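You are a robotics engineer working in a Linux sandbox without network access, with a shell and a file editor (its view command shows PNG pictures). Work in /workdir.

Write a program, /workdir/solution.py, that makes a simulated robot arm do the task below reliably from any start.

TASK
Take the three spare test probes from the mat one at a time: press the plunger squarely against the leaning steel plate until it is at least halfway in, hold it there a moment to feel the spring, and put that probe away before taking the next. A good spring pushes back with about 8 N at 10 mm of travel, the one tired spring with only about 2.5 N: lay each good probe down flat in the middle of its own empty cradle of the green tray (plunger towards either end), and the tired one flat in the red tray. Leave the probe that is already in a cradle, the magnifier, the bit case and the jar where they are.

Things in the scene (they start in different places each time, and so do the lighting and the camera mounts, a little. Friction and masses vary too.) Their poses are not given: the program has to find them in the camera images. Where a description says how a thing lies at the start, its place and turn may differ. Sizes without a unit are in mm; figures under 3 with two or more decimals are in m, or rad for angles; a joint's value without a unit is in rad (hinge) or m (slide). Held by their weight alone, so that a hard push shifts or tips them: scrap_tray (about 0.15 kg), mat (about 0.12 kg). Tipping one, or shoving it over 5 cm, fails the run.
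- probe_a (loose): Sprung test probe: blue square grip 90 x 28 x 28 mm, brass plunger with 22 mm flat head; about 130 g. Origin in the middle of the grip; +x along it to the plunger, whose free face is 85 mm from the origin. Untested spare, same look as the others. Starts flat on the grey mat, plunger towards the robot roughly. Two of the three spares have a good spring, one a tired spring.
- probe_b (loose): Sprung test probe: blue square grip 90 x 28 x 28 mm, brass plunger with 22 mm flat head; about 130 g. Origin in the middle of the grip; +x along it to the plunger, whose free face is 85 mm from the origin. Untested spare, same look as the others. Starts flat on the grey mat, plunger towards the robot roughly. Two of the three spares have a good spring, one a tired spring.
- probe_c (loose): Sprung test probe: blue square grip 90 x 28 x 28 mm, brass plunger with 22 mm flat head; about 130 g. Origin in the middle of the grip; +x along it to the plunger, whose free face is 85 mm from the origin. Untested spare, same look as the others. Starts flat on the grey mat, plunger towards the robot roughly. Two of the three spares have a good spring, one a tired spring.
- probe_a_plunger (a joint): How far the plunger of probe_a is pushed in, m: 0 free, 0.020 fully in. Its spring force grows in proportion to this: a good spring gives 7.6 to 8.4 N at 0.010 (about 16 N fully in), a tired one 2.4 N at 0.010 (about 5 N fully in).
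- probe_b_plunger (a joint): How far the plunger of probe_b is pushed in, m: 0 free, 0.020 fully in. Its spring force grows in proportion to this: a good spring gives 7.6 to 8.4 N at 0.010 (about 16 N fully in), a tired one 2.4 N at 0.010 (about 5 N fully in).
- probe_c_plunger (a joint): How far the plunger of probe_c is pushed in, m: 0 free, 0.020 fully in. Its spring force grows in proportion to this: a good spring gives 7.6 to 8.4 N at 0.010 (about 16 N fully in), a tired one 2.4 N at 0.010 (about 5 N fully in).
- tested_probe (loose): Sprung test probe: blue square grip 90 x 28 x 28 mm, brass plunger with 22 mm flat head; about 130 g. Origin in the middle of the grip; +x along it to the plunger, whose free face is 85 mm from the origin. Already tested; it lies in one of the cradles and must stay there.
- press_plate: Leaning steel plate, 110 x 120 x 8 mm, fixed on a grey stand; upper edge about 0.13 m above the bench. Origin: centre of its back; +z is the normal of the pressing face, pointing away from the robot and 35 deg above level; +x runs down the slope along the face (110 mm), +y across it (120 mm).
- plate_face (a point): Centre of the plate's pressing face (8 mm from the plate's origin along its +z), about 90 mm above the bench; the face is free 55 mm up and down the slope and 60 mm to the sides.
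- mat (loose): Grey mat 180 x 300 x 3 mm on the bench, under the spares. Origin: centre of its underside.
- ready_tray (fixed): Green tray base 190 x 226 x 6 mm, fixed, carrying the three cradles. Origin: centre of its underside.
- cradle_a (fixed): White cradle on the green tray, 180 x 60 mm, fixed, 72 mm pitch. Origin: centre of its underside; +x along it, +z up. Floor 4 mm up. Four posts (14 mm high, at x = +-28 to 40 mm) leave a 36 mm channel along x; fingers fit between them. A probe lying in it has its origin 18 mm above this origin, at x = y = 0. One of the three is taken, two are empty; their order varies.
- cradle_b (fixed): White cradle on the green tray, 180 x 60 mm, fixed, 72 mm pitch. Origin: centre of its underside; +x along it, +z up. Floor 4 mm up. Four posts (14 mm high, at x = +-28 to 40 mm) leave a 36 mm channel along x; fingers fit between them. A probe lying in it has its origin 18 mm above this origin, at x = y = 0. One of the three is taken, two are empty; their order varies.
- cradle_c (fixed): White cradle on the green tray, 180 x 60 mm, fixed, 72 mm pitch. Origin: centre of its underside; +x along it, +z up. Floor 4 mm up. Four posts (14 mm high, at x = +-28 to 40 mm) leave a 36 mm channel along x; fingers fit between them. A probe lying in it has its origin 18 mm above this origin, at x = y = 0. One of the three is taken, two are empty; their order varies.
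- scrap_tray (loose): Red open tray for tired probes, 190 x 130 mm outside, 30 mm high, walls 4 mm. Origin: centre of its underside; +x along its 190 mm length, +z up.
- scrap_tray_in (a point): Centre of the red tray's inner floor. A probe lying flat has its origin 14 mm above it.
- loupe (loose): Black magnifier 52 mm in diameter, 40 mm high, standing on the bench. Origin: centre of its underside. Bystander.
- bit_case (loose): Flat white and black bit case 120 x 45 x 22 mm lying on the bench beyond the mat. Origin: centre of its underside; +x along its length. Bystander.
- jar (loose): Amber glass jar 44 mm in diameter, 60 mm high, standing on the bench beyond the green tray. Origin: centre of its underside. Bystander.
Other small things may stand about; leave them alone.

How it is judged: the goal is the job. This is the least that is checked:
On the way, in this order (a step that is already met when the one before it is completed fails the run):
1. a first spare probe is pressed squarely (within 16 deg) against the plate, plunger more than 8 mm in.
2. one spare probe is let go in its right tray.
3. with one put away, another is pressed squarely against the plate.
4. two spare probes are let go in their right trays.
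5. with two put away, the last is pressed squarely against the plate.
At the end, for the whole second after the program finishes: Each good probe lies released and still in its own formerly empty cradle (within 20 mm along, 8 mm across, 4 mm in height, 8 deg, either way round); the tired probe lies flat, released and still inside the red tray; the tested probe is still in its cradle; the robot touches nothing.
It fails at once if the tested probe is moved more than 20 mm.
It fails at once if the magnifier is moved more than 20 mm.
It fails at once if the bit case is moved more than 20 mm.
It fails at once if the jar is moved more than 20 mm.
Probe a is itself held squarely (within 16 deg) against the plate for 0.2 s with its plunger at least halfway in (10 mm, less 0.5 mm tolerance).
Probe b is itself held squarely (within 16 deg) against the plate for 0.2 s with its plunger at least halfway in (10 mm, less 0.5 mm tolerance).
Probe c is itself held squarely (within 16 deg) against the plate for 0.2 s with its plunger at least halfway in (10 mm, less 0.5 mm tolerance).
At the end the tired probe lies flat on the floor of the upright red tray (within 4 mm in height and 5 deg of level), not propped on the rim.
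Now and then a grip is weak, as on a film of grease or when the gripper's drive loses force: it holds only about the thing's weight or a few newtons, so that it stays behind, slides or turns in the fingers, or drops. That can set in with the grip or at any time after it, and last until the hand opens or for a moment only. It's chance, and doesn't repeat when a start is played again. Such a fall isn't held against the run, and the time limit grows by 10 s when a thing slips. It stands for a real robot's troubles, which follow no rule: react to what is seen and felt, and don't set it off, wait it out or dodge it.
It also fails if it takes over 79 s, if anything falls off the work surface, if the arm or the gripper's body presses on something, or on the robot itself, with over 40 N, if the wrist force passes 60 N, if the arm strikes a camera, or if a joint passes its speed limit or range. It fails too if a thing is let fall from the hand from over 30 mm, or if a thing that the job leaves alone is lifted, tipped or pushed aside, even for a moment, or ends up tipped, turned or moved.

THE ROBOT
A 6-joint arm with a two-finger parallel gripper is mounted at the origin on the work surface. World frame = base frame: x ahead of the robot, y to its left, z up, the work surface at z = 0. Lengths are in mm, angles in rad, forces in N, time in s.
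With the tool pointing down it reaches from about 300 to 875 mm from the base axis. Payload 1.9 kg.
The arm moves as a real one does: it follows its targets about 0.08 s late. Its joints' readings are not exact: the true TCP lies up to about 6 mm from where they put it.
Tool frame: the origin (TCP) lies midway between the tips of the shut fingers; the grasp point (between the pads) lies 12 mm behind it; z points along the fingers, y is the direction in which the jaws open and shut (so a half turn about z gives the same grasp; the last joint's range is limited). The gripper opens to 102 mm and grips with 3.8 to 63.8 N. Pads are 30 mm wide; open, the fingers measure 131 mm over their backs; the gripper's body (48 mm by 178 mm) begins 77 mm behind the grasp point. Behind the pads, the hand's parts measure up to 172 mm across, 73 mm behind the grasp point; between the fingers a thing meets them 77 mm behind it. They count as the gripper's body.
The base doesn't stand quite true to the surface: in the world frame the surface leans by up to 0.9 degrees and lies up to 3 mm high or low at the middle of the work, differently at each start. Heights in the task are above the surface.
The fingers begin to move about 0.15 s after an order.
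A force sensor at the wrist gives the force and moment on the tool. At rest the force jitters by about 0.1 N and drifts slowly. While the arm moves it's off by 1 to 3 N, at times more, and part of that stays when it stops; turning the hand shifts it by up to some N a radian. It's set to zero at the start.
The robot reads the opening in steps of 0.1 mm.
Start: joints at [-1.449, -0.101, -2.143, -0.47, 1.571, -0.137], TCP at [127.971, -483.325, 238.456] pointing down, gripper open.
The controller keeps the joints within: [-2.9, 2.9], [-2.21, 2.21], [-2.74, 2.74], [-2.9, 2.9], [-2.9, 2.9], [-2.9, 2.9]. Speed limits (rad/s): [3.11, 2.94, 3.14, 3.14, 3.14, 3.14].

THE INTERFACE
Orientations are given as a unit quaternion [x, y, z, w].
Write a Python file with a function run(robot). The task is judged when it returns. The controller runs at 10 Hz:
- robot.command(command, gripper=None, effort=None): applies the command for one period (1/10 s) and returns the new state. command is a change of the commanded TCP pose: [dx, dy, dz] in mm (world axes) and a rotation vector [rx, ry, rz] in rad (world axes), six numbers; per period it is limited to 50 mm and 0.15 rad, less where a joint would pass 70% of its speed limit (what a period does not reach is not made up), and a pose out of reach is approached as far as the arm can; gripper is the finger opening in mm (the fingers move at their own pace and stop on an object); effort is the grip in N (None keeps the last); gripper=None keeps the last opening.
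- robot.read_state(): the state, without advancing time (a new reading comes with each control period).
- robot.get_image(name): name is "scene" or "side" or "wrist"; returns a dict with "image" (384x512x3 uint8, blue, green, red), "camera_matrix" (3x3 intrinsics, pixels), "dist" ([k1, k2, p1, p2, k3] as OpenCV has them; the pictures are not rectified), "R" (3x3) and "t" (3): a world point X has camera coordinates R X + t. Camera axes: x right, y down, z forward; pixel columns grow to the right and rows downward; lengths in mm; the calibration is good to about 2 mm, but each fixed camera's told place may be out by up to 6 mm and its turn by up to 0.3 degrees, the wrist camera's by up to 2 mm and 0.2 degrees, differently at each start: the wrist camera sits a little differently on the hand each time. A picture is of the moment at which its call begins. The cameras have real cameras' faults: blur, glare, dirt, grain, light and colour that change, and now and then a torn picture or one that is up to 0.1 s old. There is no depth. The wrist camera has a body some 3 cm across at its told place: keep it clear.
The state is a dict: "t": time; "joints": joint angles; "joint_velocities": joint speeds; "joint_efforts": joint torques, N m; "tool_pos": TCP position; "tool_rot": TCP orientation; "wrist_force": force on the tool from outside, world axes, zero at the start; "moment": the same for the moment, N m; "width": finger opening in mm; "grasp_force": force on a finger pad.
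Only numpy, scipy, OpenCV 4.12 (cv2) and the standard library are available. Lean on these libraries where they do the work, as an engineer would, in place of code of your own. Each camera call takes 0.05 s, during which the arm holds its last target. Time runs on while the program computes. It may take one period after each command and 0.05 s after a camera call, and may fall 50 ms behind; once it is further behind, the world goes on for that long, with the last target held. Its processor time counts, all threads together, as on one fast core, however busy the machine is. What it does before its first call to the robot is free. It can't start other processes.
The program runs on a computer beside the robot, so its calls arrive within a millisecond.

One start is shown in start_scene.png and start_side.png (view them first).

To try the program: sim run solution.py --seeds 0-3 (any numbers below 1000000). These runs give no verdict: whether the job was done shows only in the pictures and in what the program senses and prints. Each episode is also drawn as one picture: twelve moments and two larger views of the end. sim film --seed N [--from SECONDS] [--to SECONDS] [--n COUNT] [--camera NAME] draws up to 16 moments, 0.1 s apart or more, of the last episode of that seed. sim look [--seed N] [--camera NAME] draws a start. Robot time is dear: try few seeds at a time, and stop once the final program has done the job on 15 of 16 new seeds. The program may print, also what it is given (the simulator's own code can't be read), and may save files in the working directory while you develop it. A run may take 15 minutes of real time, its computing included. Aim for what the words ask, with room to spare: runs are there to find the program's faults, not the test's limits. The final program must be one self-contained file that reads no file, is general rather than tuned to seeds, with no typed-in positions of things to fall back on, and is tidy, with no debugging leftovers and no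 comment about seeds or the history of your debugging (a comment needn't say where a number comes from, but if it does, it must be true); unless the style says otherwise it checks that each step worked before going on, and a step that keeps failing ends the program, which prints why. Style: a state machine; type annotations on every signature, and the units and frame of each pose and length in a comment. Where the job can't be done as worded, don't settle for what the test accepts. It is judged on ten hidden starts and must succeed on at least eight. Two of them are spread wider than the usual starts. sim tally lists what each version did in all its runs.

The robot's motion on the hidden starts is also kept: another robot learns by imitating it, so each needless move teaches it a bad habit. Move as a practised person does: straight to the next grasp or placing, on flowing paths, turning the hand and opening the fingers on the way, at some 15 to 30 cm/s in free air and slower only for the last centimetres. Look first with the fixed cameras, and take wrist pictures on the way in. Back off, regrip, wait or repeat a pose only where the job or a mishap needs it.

View /workdir/start_scene.png

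View /workdir/start_side.png

```bash
cd /workdir; ls -la; sim --help; sim run --help; sim look --help; sim film --help; nproc; python3 -V
```

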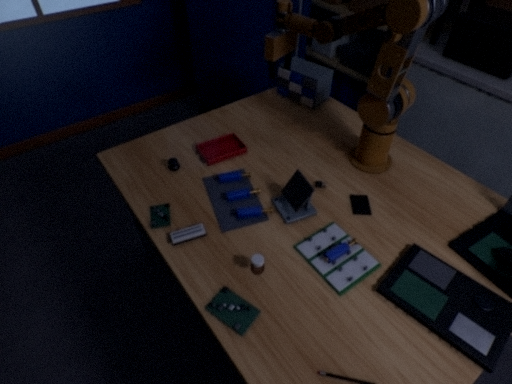

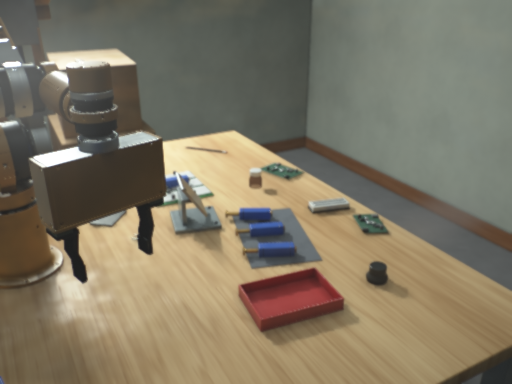

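```text
total 508
drwxr-xr-x  3 agent agent   4096 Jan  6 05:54 .
drwxr-xr-x 23 root  root    4096 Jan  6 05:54 ..
drwxr-xr-x  2 agent agent   4096 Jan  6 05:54 pics
-rw-r--r--  1 agent agent 307227 Jan  1  1970 start_scene.png
-rw-r--r--  1 agent agent 192821 Jan  1  1970 start_side.png
usage: sim [-h] {run,look,film,tally} ...

positional arguments:
  {run,look,film,tally}

options:
  -h, --help            show this help message and exit
usage: sim run [-h] [--seeds SEEDS] [--film] program

positional arguments:
  program

options:
  -h, --help     show this help message and exit
  --seeds SEEDS
  --film
usage: sim look [-h] [--seed SEED] [--camera CAMERA]

options:
  -h, --help       show this help message and exit
  --seed SEED
  --camera CAMERA
usage: sim film [-h] [--seed SEED] [--from START] [--to STOP] [--n N]
                [--camera CAMERA]

options:
  -h, --help       show this help message and exit
  --seed SEED
  --from START
  --to STOP
  --n N
  --camera CAMERA
4
Python 3.13.15
```

```bash
cd /workdir; mkdir -p dev data; cat > dev/grab.py <<'E'
import pickle, numpy as np, glob
def run(robot):
    s=robot.read_state()
    d={'state':s}
    for n in ('scene','side','wrist'):
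        d[n]=[robot.get_image(n) for _ in range(3)]
    k=len(glob.glob('/workdir/data/g*.pkl'))
    pickle.dump(d,open(f'/workdir/data/g{k}.pkl','wb'))
    np.set_printoptions(precision=3,suppress=True)
    if k==0: print(s)
    for n in ('scene','side','wrist'):
        i=d[n][0]; print(n,i['camera_matrix'],i['dist'],np.array(i['R']),-np.array(i['R']).T@np.array(i['t']))
E
time sim run dev/grab.py --seeds 0-1; ls pics data; sim tally
```

```text
seed 0: ran (1.75 s)
  peaks (forces smoothed over 0.04 s; joint_speed as a share of its limit): {'wrist_N': 0.02, 'joint_speed': 0.0}
  printed:
    {'t': 0.0, 'joints': array([-1.449, -0.101, -2.143, -0.47 ,  1.571, -0.137]), 'joint_velocities': array([ 0.002, -0.001, -0.003, -0.002, -0.003, -0.   ]), 'joint_efforts': array([ -0.066, -18.171,  21.244,  -4.535,  -0.005,   0.003]), 'tool_pos': array([ 127.95 , -483.165,  238.304]), 'tool_rot': array([ 0.792, -0.61 , -0.   , -0.   ]), 'wrist_force': array([0., 0., 0.]), 'moment': array([-0., -0.,  0.]), 'grasp_force': 0.0, 'width': 102.01599999999999}
    scene [[343.84   0.   256.3 ]
     [  0.   343.68 191.82]
     [  0.     0.     1.  ]] [-0.028  0.018  0.     0.     0.   ] [[-0.813  0.582  0.013]
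     [ 0.418  0.599 -0.683]
     [-0.406 -0.55  -0.73 ]] [1069.935  604.395  967.216]
    side [[489.387   0.    252.865]
     [  0.    489.163 194.625]
     [  0.      0.      1.   ]] [0. 0. 0. 0. 0.] [[ 0.883 -0.469  0.004]
     [-0.184 -0.354 -0.917]
     [ 0.432  0.809 -0.398]] [   12.325 -1171.361   617.296]
    wrist [[215.68    0.    255.244]
     [  0.    230.688 190.476]
     [  0.      0.      1.   ]] [0. 0. 0. 0. 0.] [[-0.967 -0.255  0.001]
     [-0.247  0.939  0.239]
     [-0.062  0.231 -0.971]] [ 158.028 -547.289  408.941]
seed 1: ran (1.75 s)
  peaks (forces smoothed over 0.04 s; joint_speed as a share of its limit): {'wrist_N': 0.02, 'joint_speed': 0.0}
  printed:
    scene [[343.84   0.   256.3 ]
     [  0.   343.68 191.82]
     [  0.     0.     1.  ]] [-0.028  0.018  0.     0.     0.   ] [[-0.799  0.601  0.015]
     [ 0.423  0.58  -0.696]
     [-0.427 -0.55  -0.718]] [1083.858  591.786  913.783]
    side [[489.387   0.    252.865]
     [  0.    489.163 194.625]
     [  0.      0.      1.   ]] [0. 0. 0. 0. 0.] [[ 0.875 -0.482 -0.035]
     [-0.232 -0.355 -0.906]
     [ 0.424  0.801 -0.422]] [   19.709 -1151.313   645.849]
    wrist [[215.68    0.    255.244]
     [  0.    230.688 190.476]
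     [  0.      0.      1.   ]] [0. 0. 0. 0. 0.] [[-0.967 -0.255  0.001]
     [-0.247  0.939  0.24 ]
     [-0.062  0.232 -0.971]] [ 158.007 -547.151  408.251]
2 run
data:
g0.pkl
g1.pkl

pics:
version 1, dev/grab.py: 2 runs, on seeds 0-1; peak wrist force 0 N, highest fall 0 mm, largest shift of a thing to be left alone 0 mm
The program as it stands hasn't run.

real	0m11.402s
user	0m0.039s
sys	0m0.023s
```

```bash
cd /workdir; sim run dev/grab.py --seeds 2-11 | grep -E "^seed"; ls pics data; sim look --seed 1; cat > dev/show.py <<'E'
import pickle,cv2,numpy as np,sys
for n in ('scene','side'):
    ims=[pickle.load(open(f'data/g{k}.pkl','rb'))[n][0]['image'] for k in range(12)]
    cv2.imwrite(f'pics/all_{n}.png',np.vstack([np.hstack(ims[i*3:i*3+3]) for i in range(4)]))
E
python3 dev/show.py
```

View /workdir/pics/all_scene.png

View /workdir/pics/all_side.png

```text
seed 2: ran (1.75 s)
seed 3: ran (1.75 s)
seed 4: ran (1.75 s)
seed 5: ran (1.75 s)
seed 6: ran (1.75 s)
seed 7: ran (1.75 s)
seed 8: ran (1.75 s)
seed 9: ran (1.75 s)
seed 10: ran (1.75 s)
seed 11: ran (1.75 s)
data:
g0.pkl
g1.pkl
g10.pkl
g11.pkl
g2.pkl
g3.pkl
g4.pkl
g5.pkl
g6.pkl
g7.pkl
g8.pkl
g9.pkl

pics:
picture: /workdir/pics/look_1.png
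```

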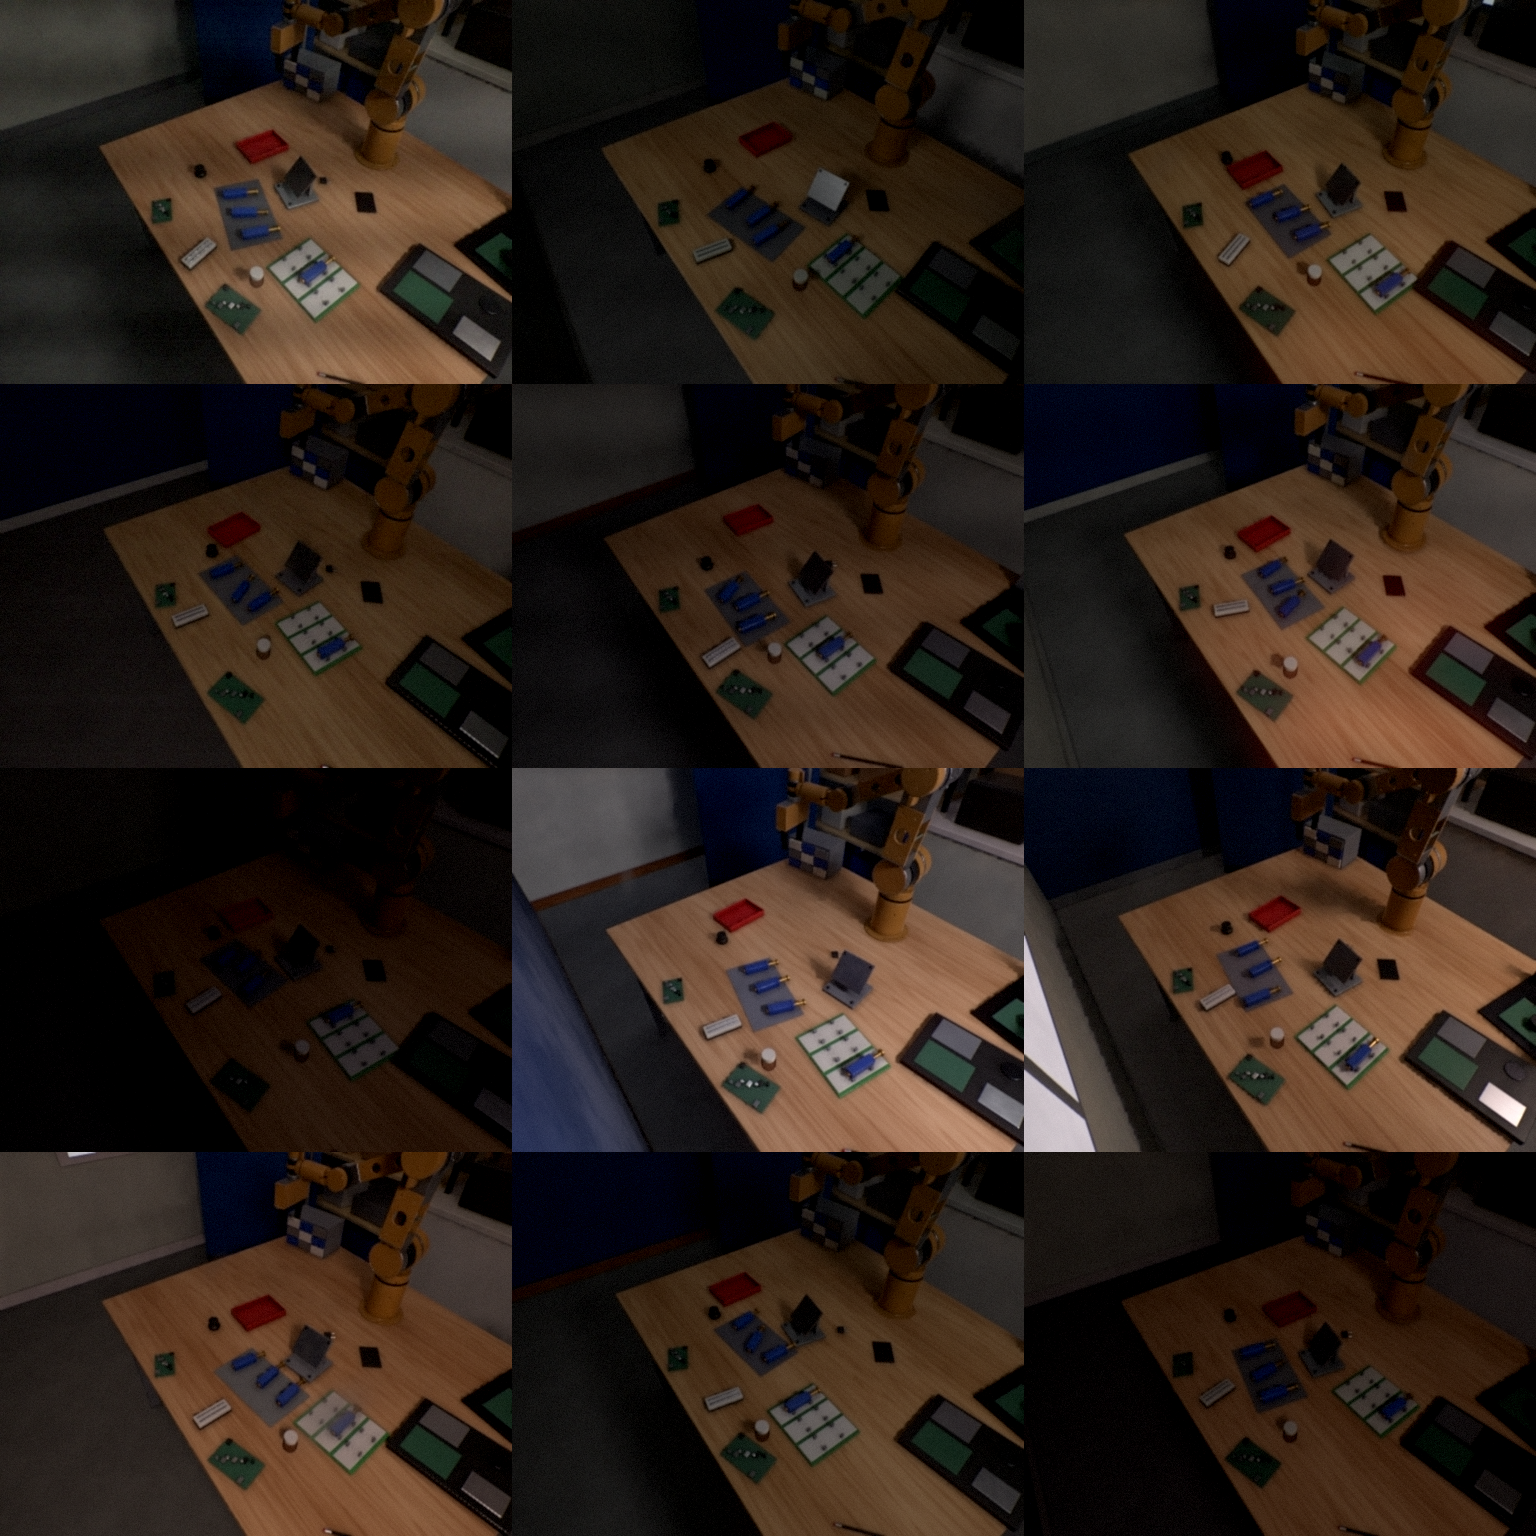

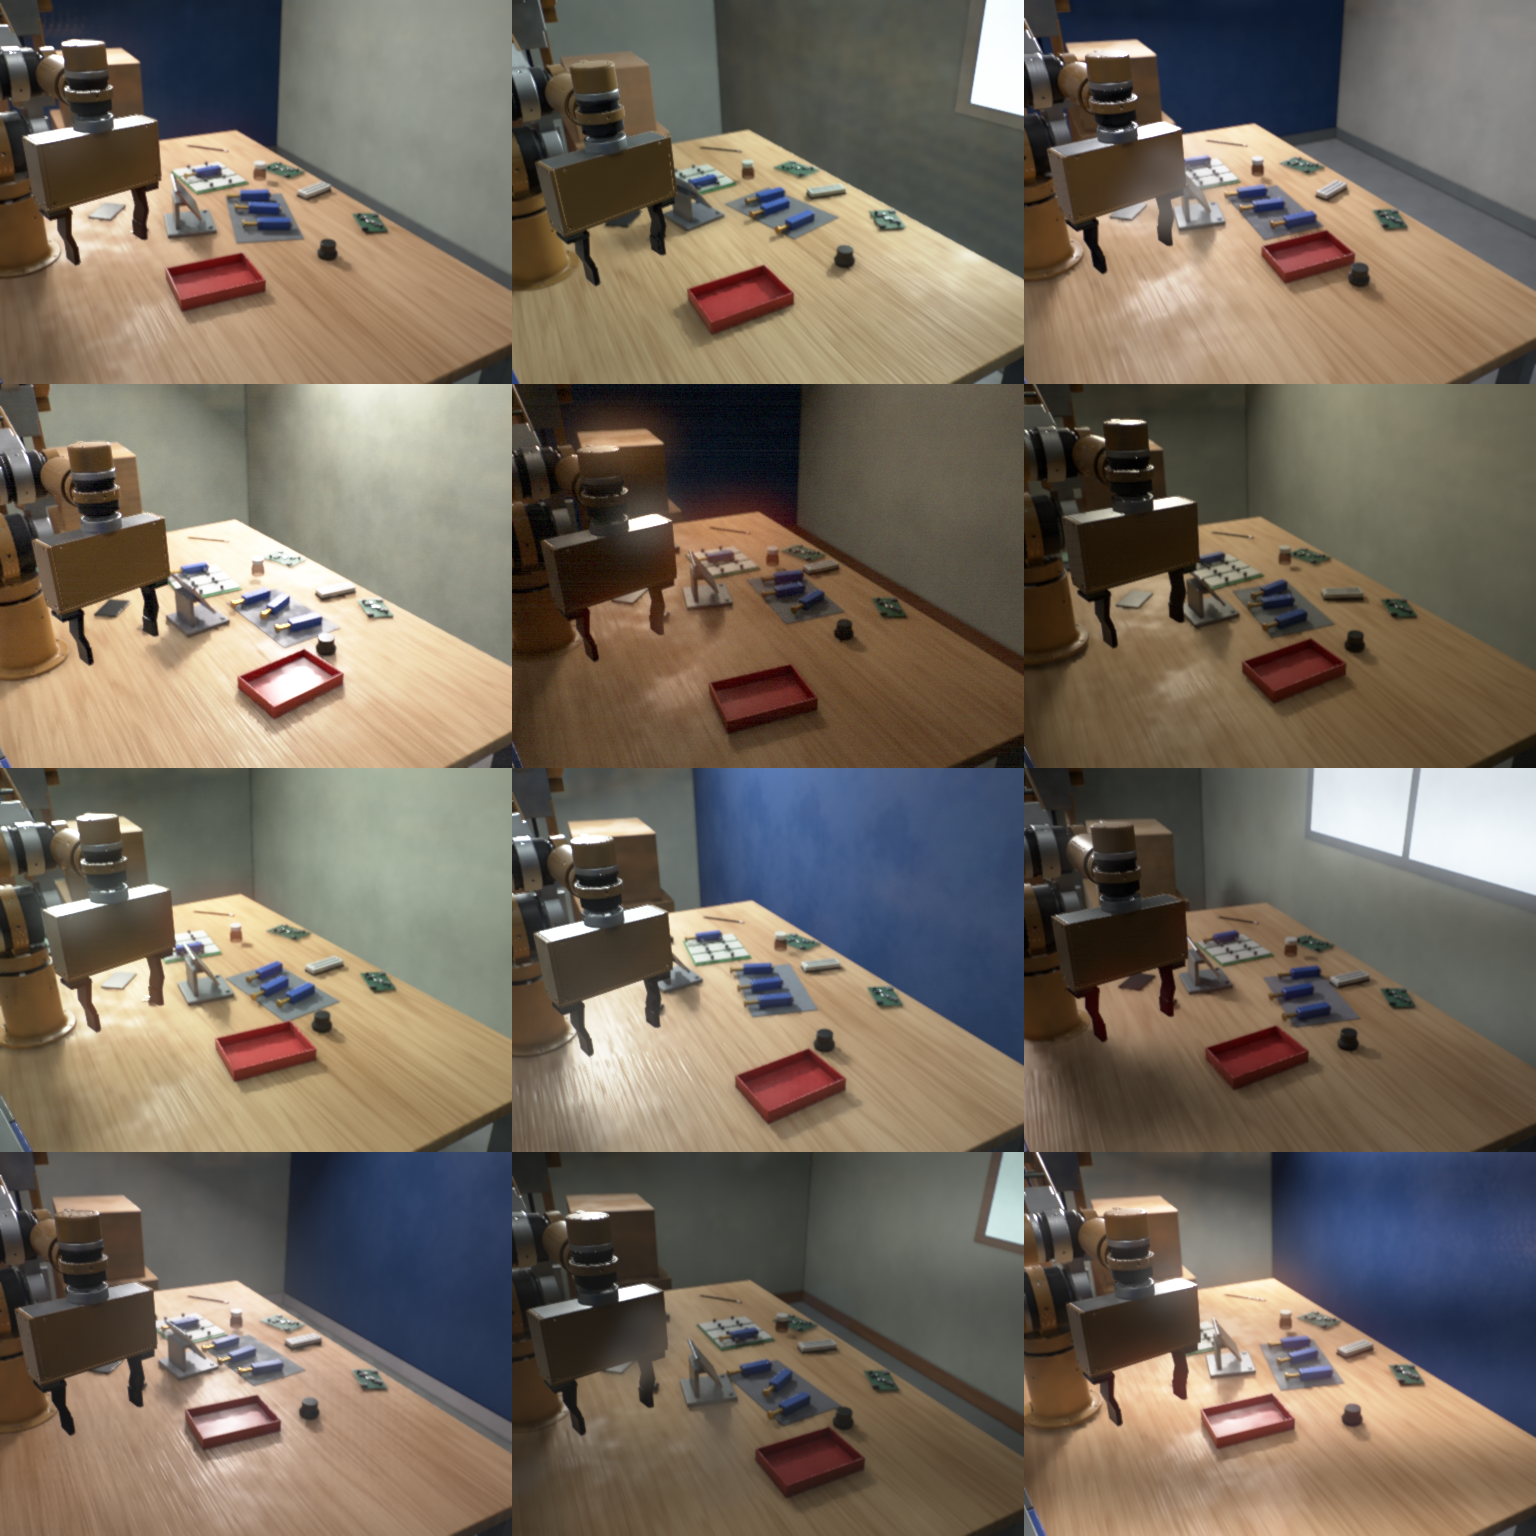

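```bash
cd /workdir; cat > dev/survey.py <<'E'
import pickle, numpy as np, glob
from scipy.spatial.transform import Rotation as Ro
def rot(yaw,tilt): return Ro.from_euler('z',yaw)*Ro.from_euler('y',-tilt)*Ro.from_euler('x',np.pi)
def run(robot):
    s=robot.read_state(); log=[]; 
    d={'state':s,'log':log}
    for n in ('scene','side','wrist'): d[n]=[robot.get_image(n) for _ in range(3)]
    p=np.array(s['tool_pos']); R=Ro.from_quat(s['tool_rot'])
    for P,yaw,tilt in [((500,-250,230),-0.3,0),((600,-80,200),0,0),((580,0,130),0,0),((450,0,220),0,0.6),((500,280,170),0.3,0)]:
        P=np.array(P,float); dv=(rot(yaw,tilt)*R.inv()).as_rotvec(); n=int(max(np.linalg.norm(P-p)/18,np.linalg.norm(dv)/0.06))+2
        u=np.linspace(0,1,n+1); u=np.diff(u*u*(3-2*u))
        for w in list(u)+[0]*4:
            s=robot.command(np.r_[(P-p)*w,dv*w],gripper=60)
            log.append((s,robot.get_image('wrist') if len(log)%2==0 else None))
        print(P,s['tool_pos'],s['joints'],s['wrist_force'],s['t'])
        p=P;R=rot(yaw,tilt)
        d.setdefault('stops',[]).append((s,{n:robot.get_image(n) for n in ('scene','side','wrist')}))
    k=len(glob.glob('/workdir/data/s*.pkl'))
    pickle.dump(d,open(f'/workdir/data/s{k}.pkl','wb'))
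E
time sim run dev/survey.py --seeds 0-1; python3 - <<'E'
import pickle,cv2,numpy as np
rows=[]
for k in range(2):
    d=pickle.load(open(f'data/s{k}.pkl','rb'))
    ims=[d['wrist'][0]['image']]+[x[1]['wrist']['image'] for x in d['stops']]
    rows+=[np.hstack(ims[:3]),np.hstack(ims[3:])]
cv2.imwrite('pics/w.png',np.vstack(rows))
print([round(x[0]['t'],3) for x in d['log'][:12]])
E
```

View /workdir/pics/w.png

```text
seed 0: ran (14.65 s)
  peaks (forces smoothed over 0.04 s; joint_speed as a share of its limit): {'wrist_N': 2.18, 'joint_speed': 0.4}
  printed:
    [ 500. -250.  230.] [ 499.97150967 -250.36501346  230.34479717] [-0.58676801  0.0791176  -1.99081272 -0.50032514  1.57093346 -0.28640314] [-5.69603939 -1.80897731 -0.07897603] 4.2
    [600. -80. 200.] [600.04150496 -80.05152091 200.01411942] [-0.24568618  0.24663444 -1.88958108 -0.56584642  1.57077816 -0.245901  ] [-6.71703005 -3.14191282 -0.13778965] 6.45
    [580.   0. 130.] [5.79998405e+02 1.07094268e-01 1.30082754e+02] [-0.11792818  0.31950704 -2.041424   -0.79078331  1.57098832 -0.11824069] [-6.29106823 -2.95033035  0.08288318] 8.1
    [450.   0. 220.] [ 4.59910994e+02 -2.27028618e-01  2.21758772e+02] [-0.21176626  0.06956895 -2.7404201  -1.82792789  1.68833918 -0.17555446] [-5.4935389  -3.43403281 -2.75578593] 10.25
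    [500. 280. 170.] [509.11969115 280.11570913 170.96227594] [ 0.38543208  0.2377885  -1.99777001 -0.66196016  1.57020012  0.08517371] [-6.86664181 -5.06088835 -0.02185333] 13.15
seed 1: ran (14.65 s)
  peaks (forces smoothed over 0.04 s; joint_speed as a share of its limit): {'wrist_N': 2.18, 'joint_speed': 0.4}
  printed:
    [ 500. -250.  230.] [ 500.00736408 -250.70010781  230.94525711] [-0.58729367  0.07834018 -1.99051285 -0.50037663  1.57106942 -0.28694166] [ 1.52544101  3.75853764 -0.22359673] 4.2
    [600. -80. 200.] [600.08157612 -80.36857516 200.60770383] [-0.24624687  0.24559314 -1.88974358 -0.56608694  1.57094283 -0.24646877] [1.26351349 4.70894269 0.01977621] 6.45
    [580.   0. 130.] [ 5.80037313e+02 -2.33200178e-01  1.30679813e+02] [-0.11848533  0.31819471 -2.04190342 -0.79108498  1.57093655 -0.11880492] [1.47137651 4.73142489 0.35641133] 8.1
    [450.   0. 220.] [459.98321332  -0.56145589 222.38875182] [-0.2127813   0.06749241 -2.74041647 -1.82689025  1.68894659 -0.1762751 ] [-1.2096446   4.69261611  1.43129477] 10.25
    [500. 280. 170.] [509.19507073 279.77770905 171.59036381] [ 0.38493929  0.23617059 -1.99846828 -0.66214532  1.56996178  0.08467733] [0.50115859 5.78301695 0.08067061] 13.15
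seed 0 drawn, picture: /workdir/pics/film_14_0.png
seed 1 drawn, picture: /workdir/pics/film_14_1.png
2 run
[0.55, 0.7, 0.8, 0.95, 1.05, 1.2, 1.3, 1.45, 1.55, 1.7, 1.8, 1.95]

real	0m54.796s
user	0m0.042s
sys	0m0.018s
```

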